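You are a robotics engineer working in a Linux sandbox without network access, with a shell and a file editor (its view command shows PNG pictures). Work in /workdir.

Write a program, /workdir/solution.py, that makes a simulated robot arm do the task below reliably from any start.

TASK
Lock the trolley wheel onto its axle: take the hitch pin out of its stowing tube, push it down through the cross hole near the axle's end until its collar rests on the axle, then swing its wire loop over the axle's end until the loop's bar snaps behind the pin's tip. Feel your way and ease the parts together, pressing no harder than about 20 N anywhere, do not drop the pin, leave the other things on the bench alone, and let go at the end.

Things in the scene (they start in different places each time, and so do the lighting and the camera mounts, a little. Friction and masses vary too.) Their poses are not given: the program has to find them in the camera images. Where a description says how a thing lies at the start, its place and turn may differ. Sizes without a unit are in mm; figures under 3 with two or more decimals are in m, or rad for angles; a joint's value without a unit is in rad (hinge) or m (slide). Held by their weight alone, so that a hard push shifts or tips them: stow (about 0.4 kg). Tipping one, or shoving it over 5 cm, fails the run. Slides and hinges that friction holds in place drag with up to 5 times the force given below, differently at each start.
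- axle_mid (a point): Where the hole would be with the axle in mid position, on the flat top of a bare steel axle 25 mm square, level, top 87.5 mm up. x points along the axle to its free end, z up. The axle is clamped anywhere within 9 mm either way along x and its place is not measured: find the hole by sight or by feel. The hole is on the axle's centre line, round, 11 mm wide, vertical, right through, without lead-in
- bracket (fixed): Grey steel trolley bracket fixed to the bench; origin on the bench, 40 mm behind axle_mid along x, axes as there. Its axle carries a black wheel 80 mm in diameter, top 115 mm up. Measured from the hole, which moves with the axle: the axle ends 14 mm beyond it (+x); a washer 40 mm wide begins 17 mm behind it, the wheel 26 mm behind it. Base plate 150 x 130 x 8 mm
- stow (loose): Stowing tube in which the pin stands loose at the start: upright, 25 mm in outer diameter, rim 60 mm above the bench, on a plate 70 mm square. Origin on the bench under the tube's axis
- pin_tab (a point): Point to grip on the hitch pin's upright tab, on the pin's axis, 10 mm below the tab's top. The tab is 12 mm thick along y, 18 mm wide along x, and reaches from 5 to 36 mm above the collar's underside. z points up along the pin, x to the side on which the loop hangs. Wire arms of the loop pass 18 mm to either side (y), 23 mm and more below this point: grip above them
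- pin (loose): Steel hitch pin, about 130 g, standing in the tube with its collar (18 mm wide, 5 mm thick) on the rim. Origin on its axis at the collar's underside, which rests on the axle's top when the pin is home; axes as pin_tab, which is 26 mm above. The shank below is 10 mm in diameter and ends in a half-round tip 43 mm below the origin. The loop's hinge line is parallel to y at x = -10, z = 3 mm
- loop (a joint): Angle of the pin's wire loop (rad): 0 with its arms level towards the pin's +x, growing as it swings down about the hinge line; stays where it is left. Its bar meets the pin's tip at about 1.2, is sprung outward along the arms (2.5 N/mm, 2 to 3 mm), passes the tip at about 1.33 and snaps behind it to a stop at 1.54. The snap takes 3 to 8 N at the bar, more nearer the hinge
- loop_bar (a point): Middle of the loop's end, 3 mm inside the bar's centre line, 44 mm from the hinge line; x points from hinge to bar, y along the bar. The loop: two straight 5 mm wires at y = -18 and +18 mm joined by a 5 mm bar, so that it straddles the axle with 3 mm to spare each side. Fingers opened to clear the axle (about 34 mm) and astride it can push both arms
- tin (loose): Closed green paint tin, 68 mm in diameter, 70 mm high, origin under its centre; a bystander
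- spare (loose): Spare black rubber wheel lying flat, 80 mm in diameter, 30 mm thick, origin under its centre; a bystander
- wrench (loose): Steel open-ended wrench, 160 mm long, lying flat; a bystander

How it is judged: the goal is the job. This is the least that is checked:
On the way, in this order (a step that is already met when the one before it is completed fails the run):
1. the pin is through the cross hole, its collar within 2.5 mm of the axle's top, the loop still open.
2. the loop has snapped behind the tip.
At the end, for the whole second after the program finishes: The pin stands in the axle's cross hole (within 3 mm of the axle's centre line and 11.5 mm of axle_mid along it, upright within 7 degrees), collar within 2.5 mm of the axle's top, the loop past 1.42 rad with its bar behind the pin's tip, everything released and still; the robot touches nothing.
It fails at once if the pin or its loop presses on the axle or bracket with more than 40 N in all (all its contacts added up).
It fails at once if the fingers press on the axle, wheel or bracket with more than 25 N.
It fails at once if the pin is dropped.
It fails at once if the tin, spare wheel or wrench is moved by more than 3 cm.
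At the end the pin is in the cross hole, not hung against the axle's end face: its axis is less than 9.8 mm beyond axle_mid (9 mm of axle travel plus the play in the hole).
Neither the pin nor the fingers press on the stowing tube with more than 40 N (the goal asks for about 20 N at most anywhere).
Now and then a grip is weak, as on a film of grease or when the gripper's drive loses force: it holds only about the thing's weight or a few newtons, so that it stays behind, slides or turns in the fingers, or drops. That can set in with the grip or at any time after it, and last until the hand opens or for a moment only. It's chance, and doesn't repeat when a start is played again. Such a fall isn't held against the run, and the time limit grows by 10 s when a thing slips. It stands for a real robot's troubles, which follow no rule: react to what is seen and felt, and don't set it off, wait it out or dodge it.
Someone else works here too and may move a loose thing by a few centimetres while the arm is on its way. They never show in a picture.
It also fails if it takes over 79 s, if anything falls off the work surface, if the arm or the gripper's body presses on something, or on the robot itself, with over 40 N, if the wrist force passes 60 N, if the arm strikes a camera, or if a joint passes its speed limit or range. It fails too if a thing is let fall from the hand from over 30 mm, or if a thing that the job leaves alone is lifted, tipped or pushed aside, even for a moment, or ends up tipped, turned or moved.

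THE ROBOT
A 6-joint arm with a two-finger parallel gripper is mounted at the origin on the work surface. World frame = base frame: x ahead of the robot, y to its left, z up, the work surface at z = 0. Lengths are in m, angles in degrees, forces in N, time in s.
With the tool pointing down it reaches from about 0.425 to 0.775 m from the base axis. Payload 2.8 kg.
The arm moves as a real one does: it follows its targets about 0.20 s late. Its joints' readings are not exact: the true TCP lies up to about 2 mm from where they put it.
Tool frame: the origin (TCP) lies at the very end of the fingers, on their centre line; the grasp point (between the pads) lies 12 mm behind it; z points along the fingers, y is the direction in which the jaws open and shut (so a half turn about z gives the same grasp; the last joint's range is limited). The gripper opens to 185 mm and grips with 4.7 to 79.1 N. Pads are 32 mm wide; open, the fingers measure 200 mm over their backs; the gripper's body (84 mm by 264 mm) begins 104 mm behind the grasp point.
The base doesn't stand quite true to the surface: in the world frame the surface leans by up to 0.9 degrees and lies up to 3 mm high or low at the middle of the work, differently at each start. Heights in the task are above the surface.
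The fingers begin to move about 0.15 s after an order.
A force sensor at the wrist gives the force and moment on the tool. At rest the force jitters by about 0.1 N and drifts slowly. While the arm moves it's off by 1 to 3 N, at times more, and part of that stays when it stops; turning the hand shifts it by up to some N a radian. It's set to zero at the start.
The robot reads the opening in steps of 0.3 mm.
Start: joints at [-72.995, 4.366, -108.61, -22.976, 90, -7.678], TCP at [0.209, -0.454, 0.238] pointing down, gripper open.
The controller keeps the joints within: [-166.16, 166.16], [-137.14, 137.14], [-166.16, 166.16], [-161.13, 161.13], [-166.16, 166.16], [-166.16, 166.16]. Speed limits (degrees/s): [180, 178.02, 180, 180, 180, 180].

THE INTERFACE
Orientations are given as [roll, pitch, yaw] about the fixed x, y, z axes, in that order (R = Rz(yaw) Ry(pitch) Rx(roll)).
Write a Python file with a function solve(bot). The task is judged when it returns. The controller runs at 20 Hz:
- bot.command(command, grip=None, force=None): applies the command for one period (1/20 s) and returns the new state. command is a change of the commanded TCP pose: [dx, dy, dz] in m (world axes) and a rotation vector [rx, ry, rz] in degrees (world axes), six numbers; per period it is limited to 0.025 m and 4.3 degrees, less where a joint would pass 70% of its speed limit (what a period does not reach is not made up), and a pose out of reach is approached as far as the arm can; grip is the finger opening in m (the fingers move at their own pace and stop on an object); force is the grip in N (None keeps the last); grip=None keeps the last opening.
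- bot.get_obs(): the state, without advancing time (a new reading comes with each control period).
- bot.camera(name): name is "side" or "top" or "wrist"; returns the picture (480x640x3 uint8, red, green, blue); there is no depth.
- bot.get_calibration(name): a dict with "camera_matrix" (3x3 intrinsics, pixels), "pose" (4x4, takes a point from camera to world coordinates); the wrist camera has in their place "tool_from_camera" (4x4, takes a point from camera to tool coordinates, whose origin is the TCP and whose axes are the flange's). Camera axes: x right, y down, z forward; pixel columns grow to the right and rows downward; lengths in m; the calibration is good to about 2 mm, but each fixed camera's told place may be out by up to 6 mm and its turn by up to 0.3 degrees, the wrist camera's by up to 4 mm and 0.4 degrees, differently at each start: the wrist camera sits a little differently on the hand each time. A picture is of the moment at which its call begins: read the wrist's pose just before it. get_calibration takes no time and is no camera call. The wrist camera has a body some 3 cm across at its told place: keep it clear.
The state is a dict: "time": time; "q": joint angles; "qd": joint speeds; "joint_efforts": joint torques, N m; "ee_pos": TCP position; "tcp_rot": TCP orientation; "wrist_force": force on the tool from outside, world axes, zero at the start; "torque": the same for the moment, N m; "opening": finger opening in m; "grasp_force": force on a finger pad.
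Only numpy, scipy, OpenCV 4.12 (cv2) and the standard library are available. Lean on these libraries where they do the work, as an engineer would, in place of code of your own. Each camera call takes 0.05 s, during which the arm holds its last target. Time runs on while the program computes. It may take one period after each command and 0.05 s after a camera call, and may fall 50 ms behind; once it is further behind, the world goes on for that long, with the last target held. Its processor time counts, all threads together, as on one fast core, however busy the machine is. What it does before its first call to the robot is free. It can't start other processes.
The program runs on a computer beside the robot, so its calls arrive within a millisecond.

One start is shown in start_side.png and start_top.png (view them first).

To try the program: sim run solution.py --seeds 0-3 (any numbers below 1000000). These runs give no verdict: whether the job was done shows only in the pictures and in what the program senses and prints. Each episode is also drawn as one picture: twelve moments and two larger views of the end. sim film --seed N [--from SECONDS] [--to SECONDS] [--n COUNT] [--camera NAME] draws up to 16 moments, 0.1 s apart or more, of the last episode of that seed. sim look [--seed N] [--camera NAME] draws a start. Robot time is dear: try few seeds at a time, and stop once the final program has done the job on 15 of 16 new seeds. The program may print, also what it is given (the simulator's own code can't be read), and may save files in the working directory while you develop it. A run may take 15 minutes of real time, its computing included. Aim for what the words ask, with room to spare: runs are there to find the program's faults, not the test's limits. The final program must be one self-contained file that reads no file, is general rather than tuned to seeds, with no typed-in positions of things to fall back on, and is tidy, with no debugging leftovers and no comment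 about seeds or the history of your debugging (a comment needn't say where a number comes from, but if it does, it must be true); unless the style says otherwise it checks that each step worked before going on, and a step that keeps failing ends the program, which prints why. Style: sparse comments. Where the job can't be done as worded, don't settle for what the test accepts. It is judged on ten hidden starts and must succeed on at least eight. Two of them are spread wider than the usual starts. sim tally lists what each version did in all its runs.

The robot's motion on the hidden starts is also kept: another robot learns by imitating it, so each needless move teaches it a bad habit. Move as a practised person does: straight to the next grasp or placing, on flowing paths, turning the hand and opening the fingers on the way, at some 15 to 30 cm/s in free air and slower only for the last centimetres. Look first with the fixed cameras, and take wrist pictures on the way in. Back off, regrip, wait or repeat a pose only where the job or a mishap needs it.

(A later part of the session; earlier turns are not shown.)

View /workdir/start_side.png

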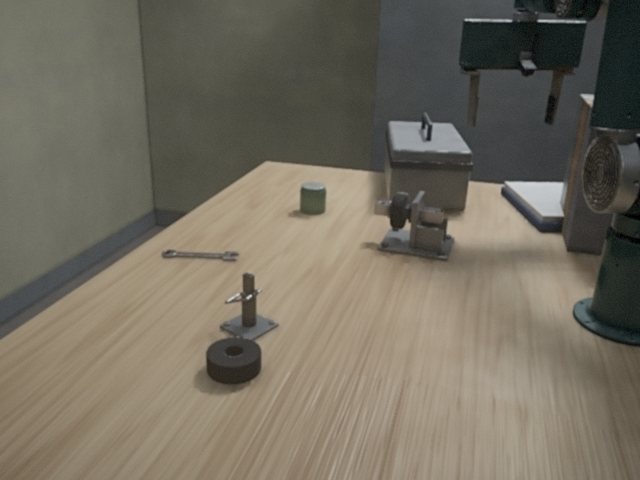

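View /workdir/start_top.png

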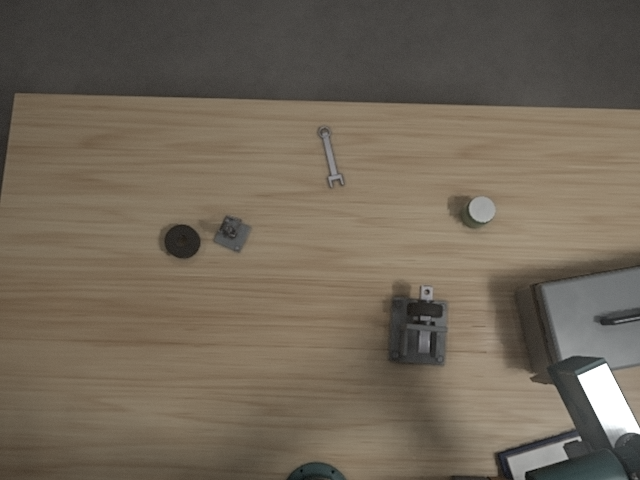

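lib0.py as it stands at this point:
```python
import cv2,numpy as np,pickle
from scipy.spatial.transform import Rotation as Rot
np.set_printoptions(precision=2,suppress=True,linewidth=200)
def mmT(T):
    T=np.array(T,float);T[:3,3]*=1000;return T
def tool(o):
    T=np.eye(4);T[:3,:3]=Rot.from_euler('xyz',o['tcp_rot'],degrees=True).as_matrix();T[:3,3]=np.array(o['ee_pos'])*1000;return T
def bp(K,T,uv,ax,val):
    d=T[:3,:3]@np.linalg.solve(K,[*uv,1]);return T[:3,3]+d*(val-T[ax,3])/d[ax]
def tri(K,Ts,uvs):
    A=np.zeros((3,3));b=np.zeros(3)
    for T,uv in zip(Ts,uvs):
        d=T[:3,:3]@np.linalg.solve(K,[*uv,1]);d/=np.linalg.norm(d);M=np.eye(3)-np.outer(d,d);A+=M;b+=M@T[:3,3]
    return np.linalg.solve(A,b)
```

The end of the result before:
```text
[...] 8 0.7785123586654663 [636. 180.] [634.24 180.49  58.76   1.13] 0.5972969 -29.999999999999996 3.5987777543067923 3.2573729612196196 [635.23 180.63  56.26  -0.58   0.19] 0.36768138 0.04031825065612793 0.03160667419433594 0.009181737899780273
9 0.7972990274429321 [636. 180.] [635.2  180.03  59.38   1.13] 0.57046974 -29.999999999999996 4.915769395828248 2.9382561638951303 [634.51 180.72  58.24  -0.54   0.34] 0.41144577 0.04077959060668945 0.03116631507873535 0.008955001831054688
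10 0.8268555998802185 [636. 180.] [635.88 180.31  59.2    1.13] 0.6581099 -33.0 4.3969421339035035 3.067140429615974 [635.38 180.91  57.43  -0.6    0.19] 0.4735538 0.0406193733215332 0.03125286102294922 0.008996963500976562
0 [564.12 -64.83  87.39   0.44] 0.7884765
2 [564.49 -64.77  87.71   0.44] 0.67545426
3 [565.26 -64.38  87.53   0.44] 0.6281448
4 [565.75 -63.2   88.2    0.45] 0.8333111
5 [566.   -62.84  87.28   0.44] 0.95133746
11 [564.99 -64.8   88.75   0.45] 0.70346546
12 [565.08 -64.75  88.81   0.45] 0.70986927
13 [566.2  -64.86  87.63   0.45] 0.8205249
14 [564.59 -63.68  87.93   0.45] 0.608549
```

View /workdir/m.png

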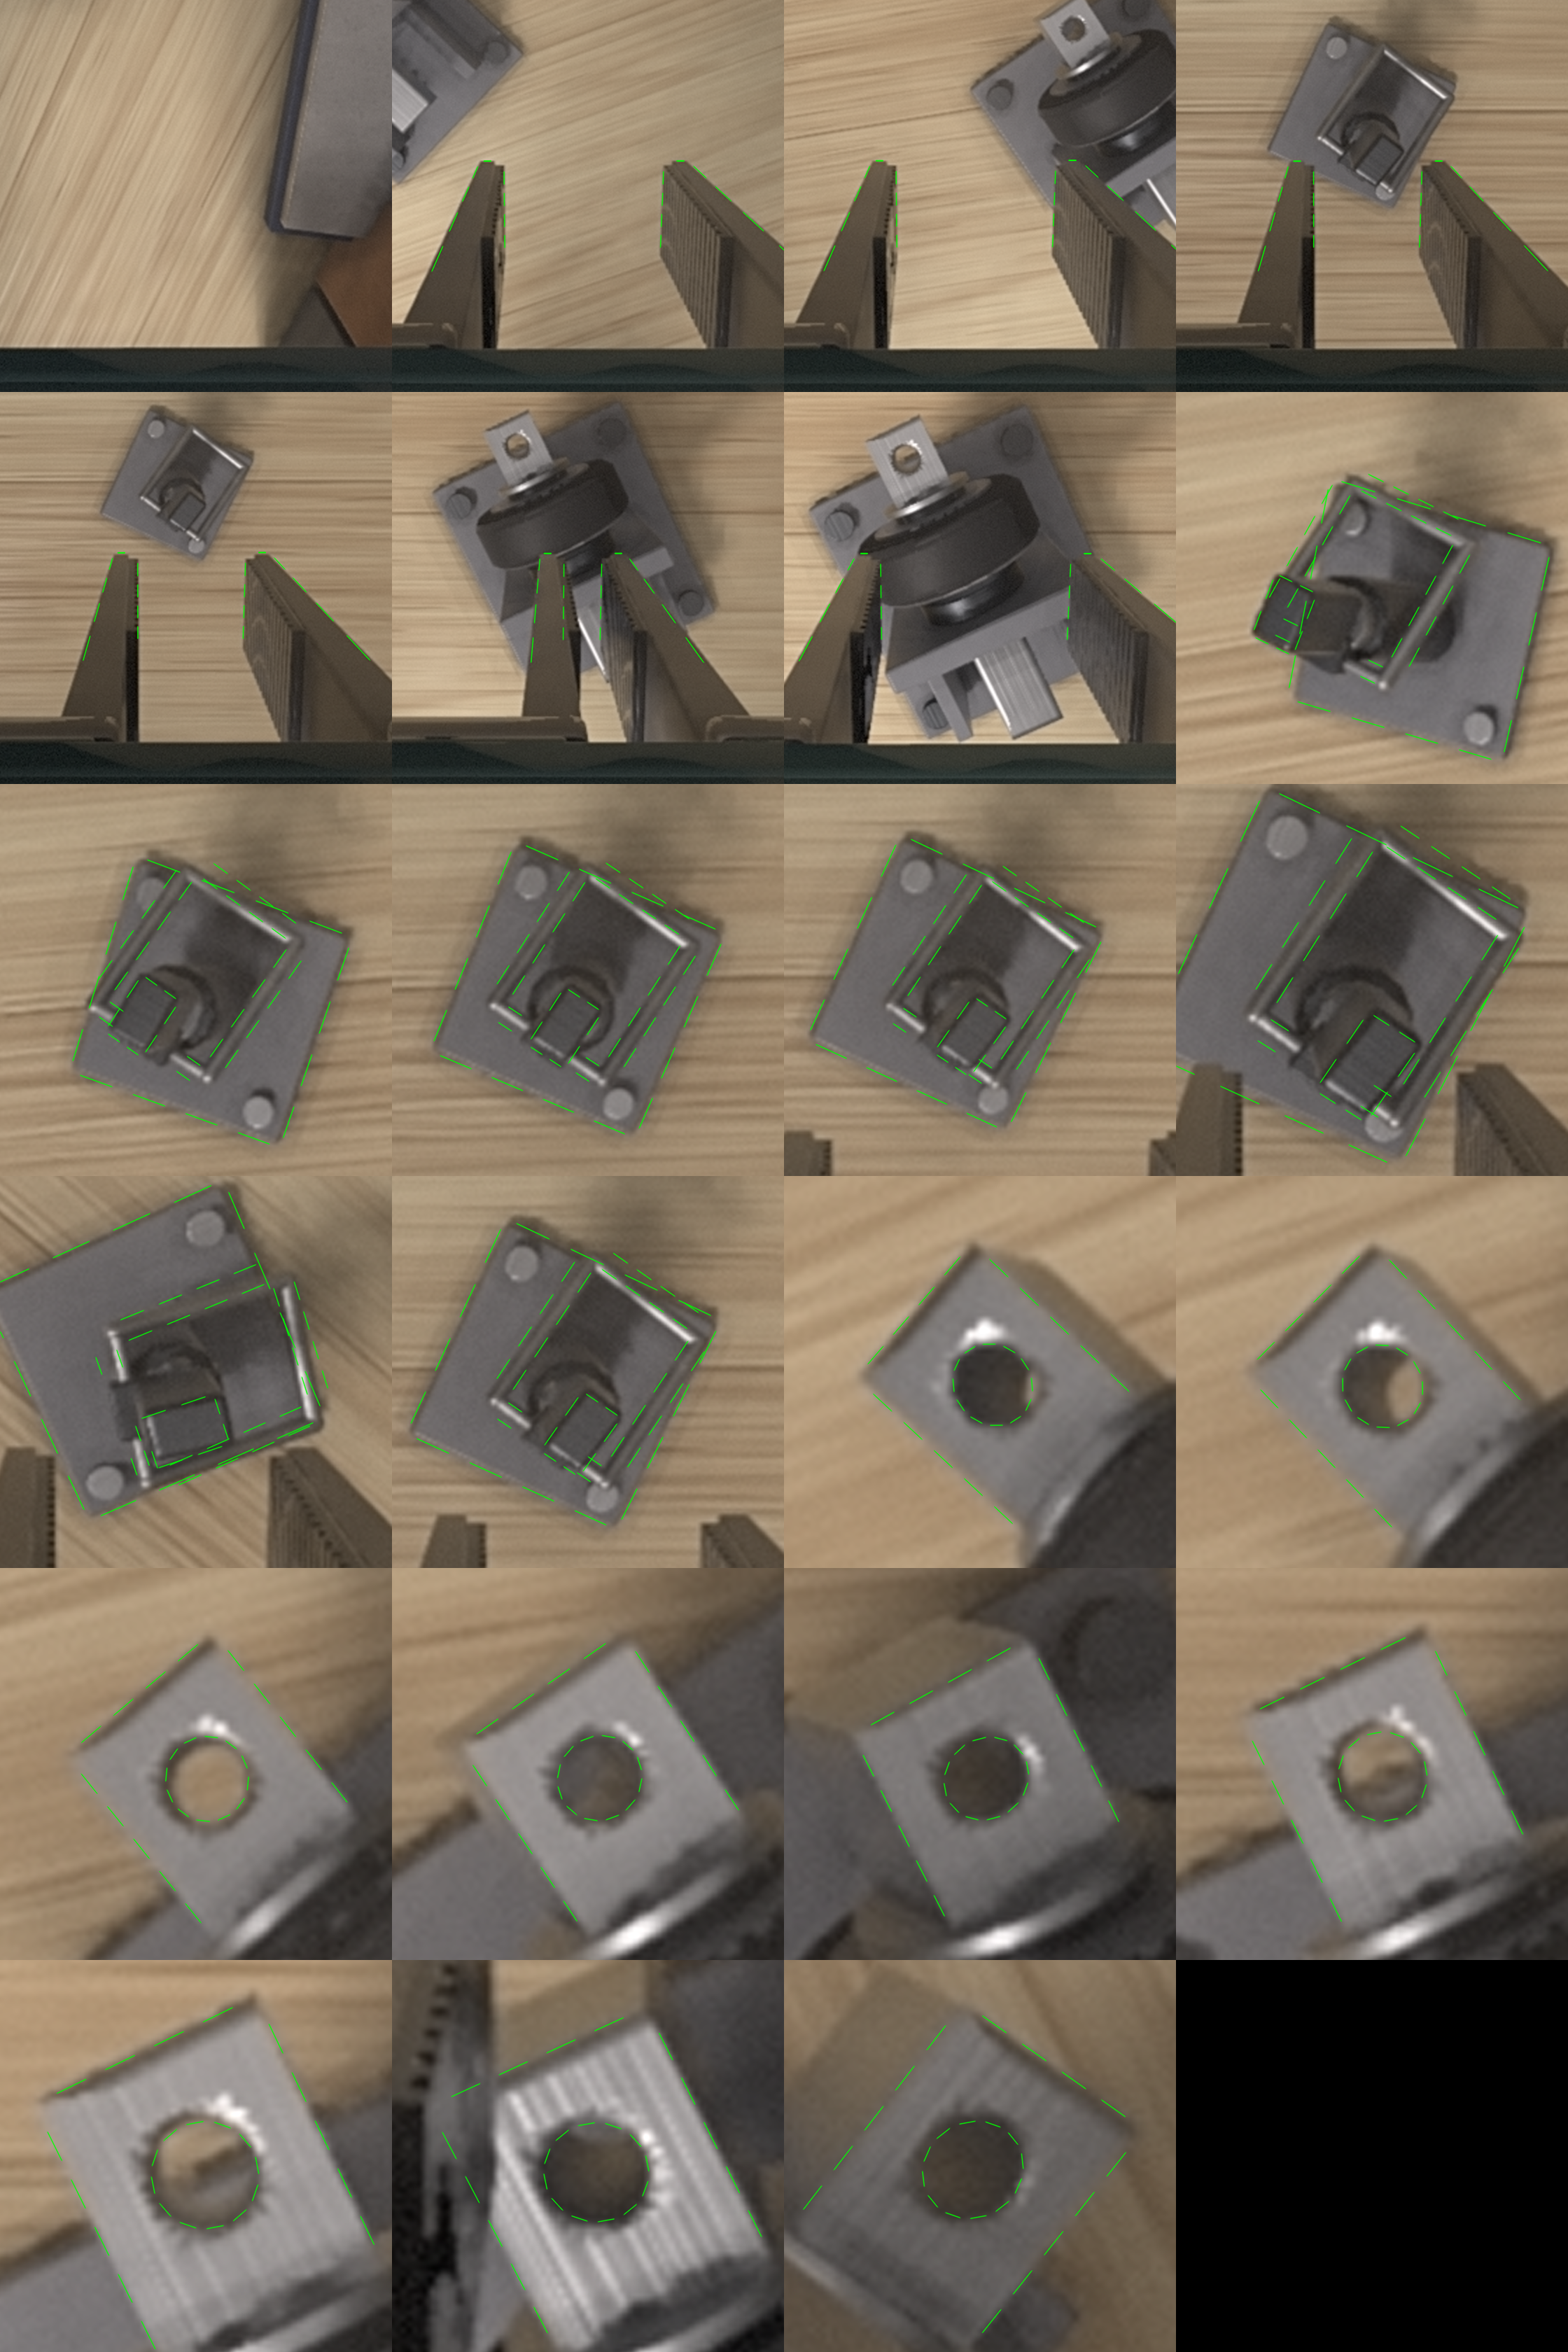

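```bash
cd /workdir; python3 -c "
from lib0 import *
for f in ('d/s1_0.pkl','d/s0_0.pkl'):
  D=pickle.load(open(f,'rb'))
  g=D['wrist'].astype(float).sum(2);U=[];Vv=[]
  for u in range(100,632,12): 
    c=np.abs(np.diff(g[385:410,u:u+8].mean(1)));i=c.argmax()
    if c[i]>40: U.append(u+4);Vv.append(385+i+(c[i+1]-c[i-1])/(c[i-1]+c[i]+c[i+1]))
  print(np.polyfit((np.array(U)-328)/490,Vv,2),U[0],U[-1],np.array(Vv))
D=pickle.load(open('d/s1_0.pkl','rb'))
K=D['wrist_cal']['camera_matrix'];C=mmT(D['wrist_cal']['tool_from_camera'])
C[:3,3]+=[2.3,2.7,2.5]
T=[tool(D['S'][i][0])@C for i in (4,7,8,9)]
cs=[(125,125,0,0),(355,205,640,0),(365,230,1280,0),(370,230,0,640)]
N=dict(barL=[(264,140),(1003,182),(1659,124),(489,850)],barR=[(428,222),(1141,286),(1840,264),(526,1050)],hR=[(305,422),(1016,480),(1673,526),(285,1139)],hL=[None,(868,366),(1474,378),(240,921)],tabF=[(201,295),(1034,383),(1711,420),(407,1075)])
for k,v in N.items():
  i=[j for j in range(4) if v[j]]
  print(k,tri(K,[T[j] for j in i],[(cs[j][0]-80+(v[j][0]-cs[j][2]+.5)/4-.5,cs[j][1]-80+(v[j][1]-cs[j][3]+.5)/4-.5) for j in i]))
for im,w in ((D['S'][10][1],34),(D['S'][1][1],49.9),(D['S'][12][1],59.9)):
  g=im.astype(float).sum(2)
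  for v in (266,275,290,310,330,350,370):
    c=np.abs(np.diff(g[v])); 
    ul=np.where(g[v,200:420]<.7*np.median(g[v,150:620]))[0]
    if not len(ul): continue
    i=200+ul[0]-3+c[200+ul[0]-3:200+ul[0]+2].argmax(); u=i+.5+(c[i+1]-c[i-1])/(c[i-1]+c[i]+c[i+1])
    print(w,v,bp(K,C,(u,v),0,15.5)+[0,w/2,0])
"
```

```text
[  0.68  -1.42 394.63] 104 548 [395.3  395.34 395.37 395.31 395.2  395.18 395.23 395.07 395.03 395.02 395.05 394.82 394.84 394.84 394.85 394.83 394.84 394.84 394.71 394.47 394.47 394.48 394.48 394.47 394.48 394.45 394.33 394.37
 394.17 394.19 394.2  394.19]
[ -0.08  -2.23 399.81] 104 512 [400.22 400.91 400.86 400.84 400.65 400.48 400.49 400.49 400.42 400.36 400.35 400.37 400.28 400.22 400.15 400.05 400.04 399.85 399.86 399.83 399.77 399.46 399.38 399.45 399.46 399.29 399.34 399.24
 399.06]
barL [671.64 173.77  44.67]
barR [650.92 146.09  43.35]
hR [616.04 171.95  62.73]
hL [638.24 200.33  63.47]
tabF [639.35 171.6   93.84]
34 266 [15.5 -7.9 -7.4]
34 275 [ 15.5   -8.59 -21.46]
34 290 [ 15.5   -9.44 -41.16]
34 310 [ 15.5  -10.34 -62.03]
34 330 [ 15.5  -11.09 -78.52]
34 350 [ 15.5  -11.68 -91.87]
34 370 [  15.5   -12.21 -102.9 ]
49.9 266 [ 15.5  -27.99  -7.31]
49.9 275 [ 15.5   -8.53 -21.44]
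49.9 290 [ 15.5   -9.44 -41.14]
49.9 310 [ 15.5  -10.45 -62.02]
49.9 330 [ 15.5  -11.14 -78.5 ]
49.9 350 [ 15.5  -11.78 -91.85]
49.9 370 [  15.5   -12.23 -102.89]
59.9 266 [15.5  -7.8  -7.36]
59.9 275 [ 15.5   -8.64 -21.43]
59.9 290 [ 15.5   -9.56 -41.13]
59.9 310 [ 15.5  -10.44 -62.  ]
59.9 330 [ 15.5  -11.13 -78.49]
59.9 350 [ 15.5  -11.69 -91.85]
59.9 370 [  15.5   -12.25 -102.88]
```

```bash
cd /workdir; cat > part_vis.py <<'E'
"""Locks the trolley wheel: moves the hitch pin from its tube into the axle and snaps its loop shut.

Lengths are in mm and angles in rad, except at the robot's interface. The hand frame is the
tool frame turned so that z points up; the wrist camera sits on its +x side, as does the loop.
"""
from collections import deque
from functools import lru_cache

import cv2
import numpy as np
from scipy.spatial.transform import Rotation

cv2.setNumThreads(1)

AXLE_TOP = 87.5
HOLE_FROM_PLATE = 80.0
RIM = 60.0
STOW_PLATE = 5.0
SHANK = 43.0
TAB_TOP = 36.0
TAB_THICKNESS = 12.0
HINGE = np.array([-10.0, 0.0, 3.0])
LOOP_LENGTH = 47.0
LOOP_STOP = 1.54
WIRE = 2.5
PAD_HALF = 16.0

PERIOD = 0.05
STEP = 0.5
FLIP = np.diag([1.0, -1.0, -1.0, 1.0])
UP = np.array([0.0, 0.0, 1.0])


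class Failure(Exception):
    pass


# ---------------------------------------------------------------- geometry

def turn(vector):
    return cv2.Rodrigues(np.array(vector, float))[0]


def pose(p=(0, 0, 0), yaw=0.0, pitch=0.0, roll=0.0):
    T = np.eye(4)
    T[:3, :3] = turn((0, 0, yaw)) @ turn((roll, pitch, 0))
    T[:3, 3] = p
    return T


def apply(T, points):
    return np.asarray(points) @ T[:3, :3].T + T[:3, 3]


def in_mm(T):
    T = np.array(T, float)
    T[:3, 3] *= 1000
    return T


def wrap(angle):
    return (angle + np.pi) % (2 * np.pi) - np.pi


def heading(T):
    return np.arctan2(T[1, 0], T[0, 0])


def limited(vector, length):
    return vector * min(1.0, length / max(np.linalg.norm(vector), 1e-9))


# ---------------------------------------------------------------- edge models
# A model has one row per edge piece: start, end, and a signed radius for the outline of a wire.

def line(a, b, pieces=1, radius=0.0):
    p = np.linspace(a, b, pieces + 1)
    radii = (radius, -radius) if radius else (0.0,)
    return np.vstack([np.c_[p[:-1], p[1:], np.full(pieces, r)] for r in radii])


def outline(corners, pieces):
    return np.vstack([line(a, b, pieces) for a, b in zip(corners, np.roll(corners, -1, 0))])


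def rectangle(half_x, half_y, z):
    return np.array([[-half_x, -half_y, z], [half_x, -half_y, z], [half_x, half_y, z], [-half_x, half_y, z]])


def circle(radius, n):
    a = np.arange(n) * 2 * np.pi / n
    return np.c_[radius * np.cos(a), radius * np.sin(a), np.zeros(n)]


def placed(T, edges):
    return np.hstack([apply(T, edges[:, :3]), apply(T, edges[:, 3:6]), edges[:, 6:]])


TAB_EDGES = outline(rectangle(8.6, 5.6, TAB_TOP), 3)
LOOP_EDGES = np.vstack([line((3, y, 0), (44, y, 0), 5, 2.3) for y in (-18, 18)]
                       + [line((LOOP_LENGTH, -15, 0), (LOOP_LENGTH, 15, 0), 3, 2.0)]
                       + [line((0, y, 0), (0, 2 * y, 0), 1, 2.0) for y in (-8, 8)])
STOW_EDGES = outline(rectangle(35, 35, STOW_PLATE - RIM), 5)
BRACKET_EDGES = outline(rectangle(75, 65, 8), 6)
AXLE_EDGES = np.vstack([outline(circle(5.8, 16), 1), line((13.8, -11, 0), (13.8, 11, 0), 4)]
                       + [line((-15, y, 0), (12, y, 0), 5) for y in (-12.4, 12.4)])


def pin_edges(T, loop):
    return placed(T, np.vstack([TAB_EDGES, placed(pose(HINGE, pitch=loop), LOOP_EDGES)]))


def finger_edges(opening):
    edges = []
    for s in (-1, 1):
        y = s * opening / 2
        edges += [line((PAD_HALF, y + 3.3 * s, 0), (PAD_HALF, y + 7 * s, 0))] * 3
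        edges += [line((14, y, 0), (-14, y, 0), 4),
                  line((PAD_HALF, y + 7.6 * s, 2), (PAD_HALF, y + 11.6 * s, 90), 4)]
    return np.vstack(edges)


# ---------------------------------------------------------------- pictures

class View:
    """A picture with its camera's pose; for the wrist camera also the hand, which hides part of it."""

    def __init__(self, image, K, camera, hand=None, opening=None):
        self.K, self.camera, self.hand, self.opening = K, camera, hand, opening
        self.log = cv2.LUT(image, np.log(np.arange(256, dtype=np.float32) + 25))
        self.free = np.ones(image.shape[:2], np.uint8)
        if hand is not None:
            for s in (-1, 1):
                finger = [(x, s * (opening / 2 + y), z) for x in (-17, 17)
                          for y, z in ((-0.5, 0), (8.5, 0), (-0.5, 112), (13.5, 112))]
                cv2.fillConvexPoly(self.free, cv2.convexHull(self.project(apply(hand, finger)).astype(np.int32)), 0)
            self.free[int(self.project(apply(hand, (19, 0, 112)))[1]):] = 0

    def project(self, points):
        p = (points - self.camera[:3, 3]) @ (self.camera[:3, :3] @ self.K.T)
        return p[..., :2] / p[..., 2:]

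    def shows(self, points):
        uv = self.project(np.atleast_2d(points)).astype(np.float32)
        return cv2.remap(self.free, uv[None], None, cv2.INTER_NEAREST).mean()

    def pixels(self, edges):
        a, b = edges[..., :3], edges[..., 3:6]
        side = np.cross(b - a, a - self.camera[:3, 3])
        side *= edges[..., 6:] / np.linalg.norm(side, axis=-1, keepdims=True)
        return self.project(a + side), self.project(b + side)

    def profiles(self, edges, reach):
        """Edge strength across each piece, every STEP pixels out to +-reach, and the pieces' normals."""
        a, b = self.pixels(edges)
        normal = normals(a, b)
        along = a[:, None] + (b - a)[:, None] * np.linspace(0.08, 0.92, 6)[:, None]
        across = np.arange(-reach - 2 * STEP, reach + 2.5 * STEP, STEP)
        uv = (along[:, :, None] + normal[:, None, None] * across[:, None]).astype(np.float32)
        uv = uv.reshape(-1, len(across), 2)
        strip = cv2.remap(self.log, uv, None, cv2.INTER_LINEAR, borderMode=cv2.BORDER_REPLICATE)
        strip = strip.reshape(len(a), 6, -1, 3).mean(1)
        slope = (strip[:, 4:] + strip[:, 3:-1] - strip[:, 1:-3] - strip[:, :-4]) / (6 * STEP)
        strength = np.log1p(np.hypot(slope.mean(2), 2 * (slope[..., 0] - slope[..., 2])) / 0.02)
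        seen = cv2.remap(self.free, uv, None, cv2.INTER_NEAREST).reshape(len(a), 6, -1)[:, :, 2:-2].all(1)
        level = (strength * seen).sum(1, keepdims=True) / np.maximum(seen.sum(1, keepdims=True), 1)
        return (strength - level) * seen, normal

    def scan(self, models, shifts):
        """How well each of the models lies on edges when moved by each of the shifts."""
        a, b = self.pixels(models)
        normal = normals(a, b).astype(np.float32)[..., None, :]
        middle = models[..., :3].mean((0, 1))
        moves = self.project(middle + shifts) - self.project(middle)
        uv = ((a + b)[..., None, :] / 2).astype(np.float32) + moves.astype(np.float32)
        blue = cv2.GaussianBlur(cv2.extractChannel(self.log, 2), (5, 5), 0.8)
        gx, gy = (cv2.remap(cv2.Sobel(blue, -1, i, 1 - i, scale=1 / 8) * self.free, uv.reshape(-1, len(shifts), 2),
                            None, cv2.INTER_LINEAR).reshape(uv.shape[:-1]) for i in (1, 0))
        across, along = gx * normal[..., 0] + gy * normal[..., 1], gx * normal[..., 1] - gy * normal[..., 0]
        return ((across ** 2 - along ** 2) / (gx ** 2 + gy ** 2 + 0.02 ** 2)).mean(1)

    def from_above(self, centre, half, z, cell):
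        """Bird's-eye maps at height z: greyness (+1 steel, -1 wood, 0 hidden) and green or black."""
        g = np.arange(-half, half + cell / 2, cell)
        x, y = np.meshgrid(centre[0] + g, centre[1] + g, indexing="ij")
        uv = self.project(np.dstack([x, y, np.full_like(x, z)])).astype(np.float32)
        red, green, blue = cv2.split(cv2.remap(self.log, uv, None, cv2.INTER_LINEAR))
        seen = cv2.remap(self.free, uv, None, cv2.INTER_NEAREST) > 0
        warm = red - blue
        grey = np.clip(2 - 4.5 * warm / max(np.percentile(warm[seen], 70), 0.15), -1, 1) * seen
        odd = (green - np.maximum(red, blue) > 0.04) * 3.0 + (green < np.percentile(green[seen], 70) - 0.8)
        return grey.astype(np.float32), (odd * seen).astype(np.float32)


def normals(a, b):
    return (b - a)[..., ::-1] * (1, -1) / np.linalg.norm(b - a, axis=-1, keepdims=True)


def grid(half_x, half_y, step, yaw=0.0):
    x, y = np.meshgrid(*(np.arange(-h, h + step / 2, step) for h in (half_x, half_y)))
    return apply(pose(yaw=yaw), np.c_[x.ravel(), y.ravel(), np.zeros(x.size)])


def fit(terms, start, spread, reach, prior=None):
    """The parameters that best lay each (view, model) on its picture's edges, and the edge strength there."""
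    start, spread = np.array(start, float), np.array(spread, float)
    strength, jacobian = [], []
    for view, model in terms:
        edges = np.array([model(start + 0.01 * d) for d in np.vstack([0 * spread, np.diag(spread)])])
        profile, normal = view.profiles(edges[0], reach)
        middle = sum(view.pixels(edges)) / 2
        strength.append(profile)
        jacobian.append(100 * ((middle[1:] - middle[0]) * normal).sum(2))
    strength, jacobian = np.vstack(strength), np.hstack(jacobian)
    seen = strength.any(1)
    if seen.sum() < 8:
        return start, 0.0
    strength = np.pad(strength[seen], ((0, 0), (1, 1))).astype(np.float32)
    strength = cv2.resize(strength, None, fx=4, fy=1, interpolation=cv2.INTER_CUBIC)
    n = strength.shape[1]
    jacobian, rows = jacobian[:, seen] * 4 / STEP, np.arange(len(strength)) * n
    offset = 0 if prior is None else (start - prior) / spread
    rng = np.random.default_rng(0)
    elite, root = np.zeros((1, len(start))), np.eye(len(start))
    for count in (1500, 600, 400, 300, 300, 200, 200, 200):
        trial = np.vstack([elite, elite[:8].mean(0) + rng.standard_normal((count, len(start))) @ root.T])
        total = strength.take(rows + np.clip(trial @ jacobian + n / 2, 0, n - 1).astype(int)).sum(1)
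        best = np.argsort(0.5 * ((trial + offset) ** 2).sum(1) - total)[:25]
        elite = trial[best]
        root = np.linalg.cholesky(np.cov(elite.T) + 1e-6 * np.eye(len(start)))
    return start + elite[:8].mean(0) * spread, total[best[0]] / len(strength)


@lru_cache(maxsize=None)
def plate_kernels(half_x, half_y, cell, margin=9.0):
    half = int((np.hypot(half_x, half_y) + margin) / cell)
    x, y = np.mgrid[-half:half + 1, -half:half + 1] * cell
    kernels = []
    for yaw in np.radians(np.arange(-45, 45, 7.5) if half_x == half_y else np.arange(-90, 90, 5)):
        outside = np.maximum(abs(x * np.cos(yaw) + y * np.sin(yaw)) - half_x,
                             abs(y * np.cos(yaw) - x * np.sin(yaw)) - half_y)
        inner = (outside < 0) * np.where(outside > -margin, 1, 0.3)
        ring = (outside > 0) & (outside < margin)
        kernels.append((yaw, (inner / inner.sum() - ring / ring.sum()).astype(np.float32) / 2))
    return kernels


def find_plate(view, centre, half, half_x, half_y, z, cell=3.0):
    """Score, place and yaw of the best grey rectangle with wood around it."""
    grey, odd = view.from_above(centre, half, z, cell)
    penalty = cv2.blur(odd, (int(90 / cell),) * 2) if half_x == half_y else 0
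    found = []
    for yaw, kernel in plate_kernels(half_x, half_y, cell):
        score = cv2.filter2D(grey, -1, kernel, borderType=cv2.BORDER_CONSTANT) - 0.6 * penalty
        _, top, _, (j, i) = cv2.minMaxLoc(score)
        found.append((top, centre[0] - half + i * cell, centre[1] - half + j * cell, yaw))
    return max(found)


def survey(view):
    """Rough poses of the cross hole and of the stowing tube's plate from the top camera."""
    middle = (600.0, 0.0)
    score, x, y, yaw = find_plate(view, middle, 420, 75, 65, 8, 4.0)
    if score < 0.45:
        raise Failure("the bracket is not in sight")
    (x, y, yaw), _ = fit([(view, lambda p: placed(pose((p[0], p[1], 0), p[2]), BRACKET_EDGES))],
                         (x, y, yaw), (3, 3, 0.04), 5)
    wheel = grid(6, 20, 2) + (HOLE_FROM_PLATE - 40, 0, 110)
    brightness = [cv2.remap(view.log, view.project(apply(pose((x, y, 0), a), wheel))[None].astype(np.float32),
                            None, cv2.INTER_LINEAR).mean() for a in (yaw, yaw + np.pi)]
    yaw = wrap(yaw + np.pi * np.argmin(brightness))
    hole = np.r_[apply(pose((x, y, 0), yaw), (HOLE_FROM_PLATE, 0, AXLE_TOP)), yaw]
    score, x, y, yaw = find_plate(view, middle, 420, 35, 35, STOW_PLATE)
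    if score < 0.35:
        raise Failure("the stowing tube is not in sight")
    return hole, np.array([x, y, RIM, yaw])
E
cat > dbg.py <<'E'
import cv2,numpy as np,pickle,time,sys
np.set_printoptions(precision=2,suppress=True,linewidth=200)
def draw(v,img,seg,r=70,z=4,txt=''):
    a,b=v.pixels(seg);c=((a+b)/2).mean(0).astype(int)
    M=np.array([[z,0,-z*(c[0]-r)],[0,z,-z*(c[1]-r)]],float)
    im=cv2.warpAffine(img[...,::-1].copy(),M,(2*r*z,2*r*z),flags=cv2.INTER_CUBIC)
    for p,q in zip(a,b):
        p,q=p+(q-p)*.25,q+(p-q)*.25
        cv2.line(im,tuple((16*(M@[*p,1])).astype(int)),tuple((16*(M@[*q,1])).astype(int)),(0,255,0),1,cv2.LINE_AA,4)
    cv2.putText(im,txt,(4,16),0,.55,(0,255,255),1)
    return im
def sheet(I,n=4,f='m.png'):
    I=I+[I[0]*0]*(-len(I)%n);cv2.imwrite(f,np.vstack([np.hstack(I[i:i+n]) for i in range(0,len(I),n)]))
E
cat > t2.py <<'E'
from dbg import *
from part_vis import *
D=pickle.load(open('d/s1_0.pkl','rb'))
K=D['top_cal']['camera_matrix'];T=in_mm(D['top_cal']['pose'])
O=[]
for im in [D['top']]+[cv2.imread('pics/look_%d.png'%i)[...,::-1].copy() for i in range(5,16)]:
    v=View(im,K,T);t=time.time();h,s=survey(v);t=time.time()-t
    a=find_plate(v,(600,0),420,35,35,5)
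    uv=v.project(np.r_[s[:2],5]).astype(int);cv2.circle(v.free,tuple(map(int,uv)),28,0,-1)
    b=find_plate(v,(600,0),420,35,35,5)
    print(h,s,round(t,2),np.array(a),np.array(b),find_plate(v,(600,0),420,75,65,8,4.)[0])
    O.append(draw(v,im,np.vstack([placed(pose(h[:3],h[3]),AXLE_EDGES),placed(pose(s[:3],s[3]),STOW_EDGES)]),140,2))
sheet(O)
K=D['wrist_cal']['camera_matrix'];C=pose((2.3,-2.7,-2.5))@FLIP@in_mm(D['wrist_cal']['tool_from_camera'])
from lib0 import tool
for i,(o,im) in enumerate(D['S']):
    H=tool(o)@FLIP;v=View(im,K,H@C,H,o['opening']*1e3)
    if v.shows([635,180,60]):
        t=time.time();f=find_plate(v,(620,170),111,35,35,5);t1=time.time()
        Y=np.radians(np.arange(-180,180,4));M=np.array([pin_edges(pose(yaw=y),l) for l in (.15,.3,.45,.6) for y in Y]);M[...,:6]+=np.tile([635,180.3,59.5],2);t2=time.time()
        s=v.scan(M,grid(.8,.8,.8)).max(1).reshape(4,-1);k=np.unravel_index(s.argmax(),s.shape)
        print(i,np.array(f),k[0],np.degrees(Y[k[1]]),s.max(),s[:,abs(Y-Y[k[1]])>.3].max(),t1-t,time.time()-t2)
    if v.shows([565,-64,87]):
        t=time.time();G=grid(22,16,.8,.44);s=v.scan(placed(pose((560,-60,87.5),.44),AXLE_EDGES)[None],G)[0];k=s.argmax()
        print('   hole',i,G[k]+(560,-60,0),s[k],s[np.linalg.norm(G-G[k],axis=1)>3].max(),time.time()-t)
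E
python3 t2.py
```

View /workdir/m.png

```text
[557.59 -55.3   87.5    0.44] [630.   189.    60.    -0.52] 0.41 [  0.77 630.   189.    -0.52] [   0.42  462.   -135.      0.39] 0.821877121925354
[579.88 210.43  87.5   -0.44] [ 429.   -171.     60.     -0.39] 0.34 [   0.8   429.   -171.     -0.39] [   0.45  639.   -321.      0.  ] 0.8252264261245728
[ 555.6  -206.7    87.5     0.02] [552.    75.    60.    -0.79] 0.24 [  0.82 552.    75.    -0.79] [   0.46  687.   -366.     -0.26] 0.814771294593811
[696.03 112.76  87.5   -0.45] [ 453.   -144.     60.     -0.26] 0.25 [   0.8   453.   -144.     -0.26] [   0.47  612.   -354.      0.  ] 0.7870849370956421
[ 499.62 -215.43   87.5    -0.22] [609.    57.    60.    -0.65] 0.23 [  0.75 609.    57.    -0.65] [   0.48  987.   -387.      0.  ] 0.7745742201805115
[544.09 149.52  87.5   -0.16] [ 513. -132.   60.    0.] 0.23 [   0.82  513.   -132.      0.  ] [   0.56  615.   -330.      0.  ] 0.7869848608970642
[ 403.96 -200.34   87.5    -0.32] [543. 162.  60.   0.] 0.29 [  0.79 543.   162.     0.  ] [   0.59  642.   -372.      0.  ] 0.7954732179641724
[445.43 184.66  87.5    0.25] [ 480.   -213.     60.     -0.52] 0.31 [   0.76  480.   -213.     -0.52] [   0.51  561.   -354.      0.  ] 0.8336167931556702
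[566.33 -17.03  87.5    0.28] [453.   102.    60.     0.52] 0.25 [  0.78 453.   102.     0.52] [   0.43  654.   -321.      0.  ] 0.7953394651412964
[718.36 138.21  87.5   -0.43] [ 576. -231.   60.    0.] 0.23 [   0.8  576.  -231.     0. ] [  0.45 594.   162.    -0.39] 0.7615188360214233
[440.33  78.58  87.5   -0.49] [ 576.   -180.     60.     -0.79] 0.24 [   0.77  576.   -180.     -0.79] [   0.49  678.   -330.      0.  ] 0.798224687576294
[ 600.72 -230.09   87.5    -0.34] [435.   267.    60.    -0.13] 0.25 [  0.8  435.   267.    -0.13] [   0.39  645.   -393.     -0.52] 0.8164469003677368
   hole 0 [564.19 -64.21   0.  ] 0.7797653 0.41655824 0.00805211067199707
   hole 1 [563.09 -65.62   0.  ] 0.74321336 0.6191633 0.009834051132202148
   hole 2 [563.81 -65.28   0.  ] 0.75446737 0.45284948 0.008968114852905273
   hole 3 [563.47 -64.56   0.  ] 0.8118385 0.63951206 0.009145498275756836
4 [  0.72 635.   179.    -0.39] 2 -40.0 0.75498414 0.41379952 0.018694400787353516 0.018876314163208008
   hole 4 [564.92 -63.87   0.  ] 0.9176133 0.57457316 0.006693124771118164
5 [  0.84 635.   179.    -0.39] 2 -36.0 0.70103884 0.43981934 0.015610694885253906 0.020853042602539062
   hole 5 [566.37 -63.19   0.  ] 0.93202704 0.48602232 0.008389711380004883
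6 [  0.82 635.   179.    -0.39] 2 -36.0 0.69692147 0.34042794 0.021203041076660156 0.013940572738647461
7 [  0.8  635.   182.    -0.39] 2 -36.0 0.6699935 0.3094624 0.020581722259521484 0.02050495147705078
8 [  0.75 635.   182.    -0.39] 2 -40.0 0.6672659 0.3759478 0.020464181900024414 0.01985025405883789
9 [  0.78 635.   179.    -0.39] 2 -36.0 0.6789363 0.44468948 0.021601200103759766 0.020475387573242188
10 [  0.81 635.   182.    -0.39] 2 -36.0 0.7069738 0.33870322 0.02007317543029785 0.015822410583496094
   hole 11 [564.54 -64.94   0.  ] 0.84163076 0.4210458 0.007372140884399414
   hole 12 [564.54 -64.94   0.  ] 0.83711505 0.45381412 0.00830388069152832
   hole 13 [564.54 -64.94   0.  ] 0.82643574 0.5299032 0.008584737777709961
   hole 14 [564.92 -63.87   0.  ] 0.8103018 0.4949193 0.008538961410522461
```

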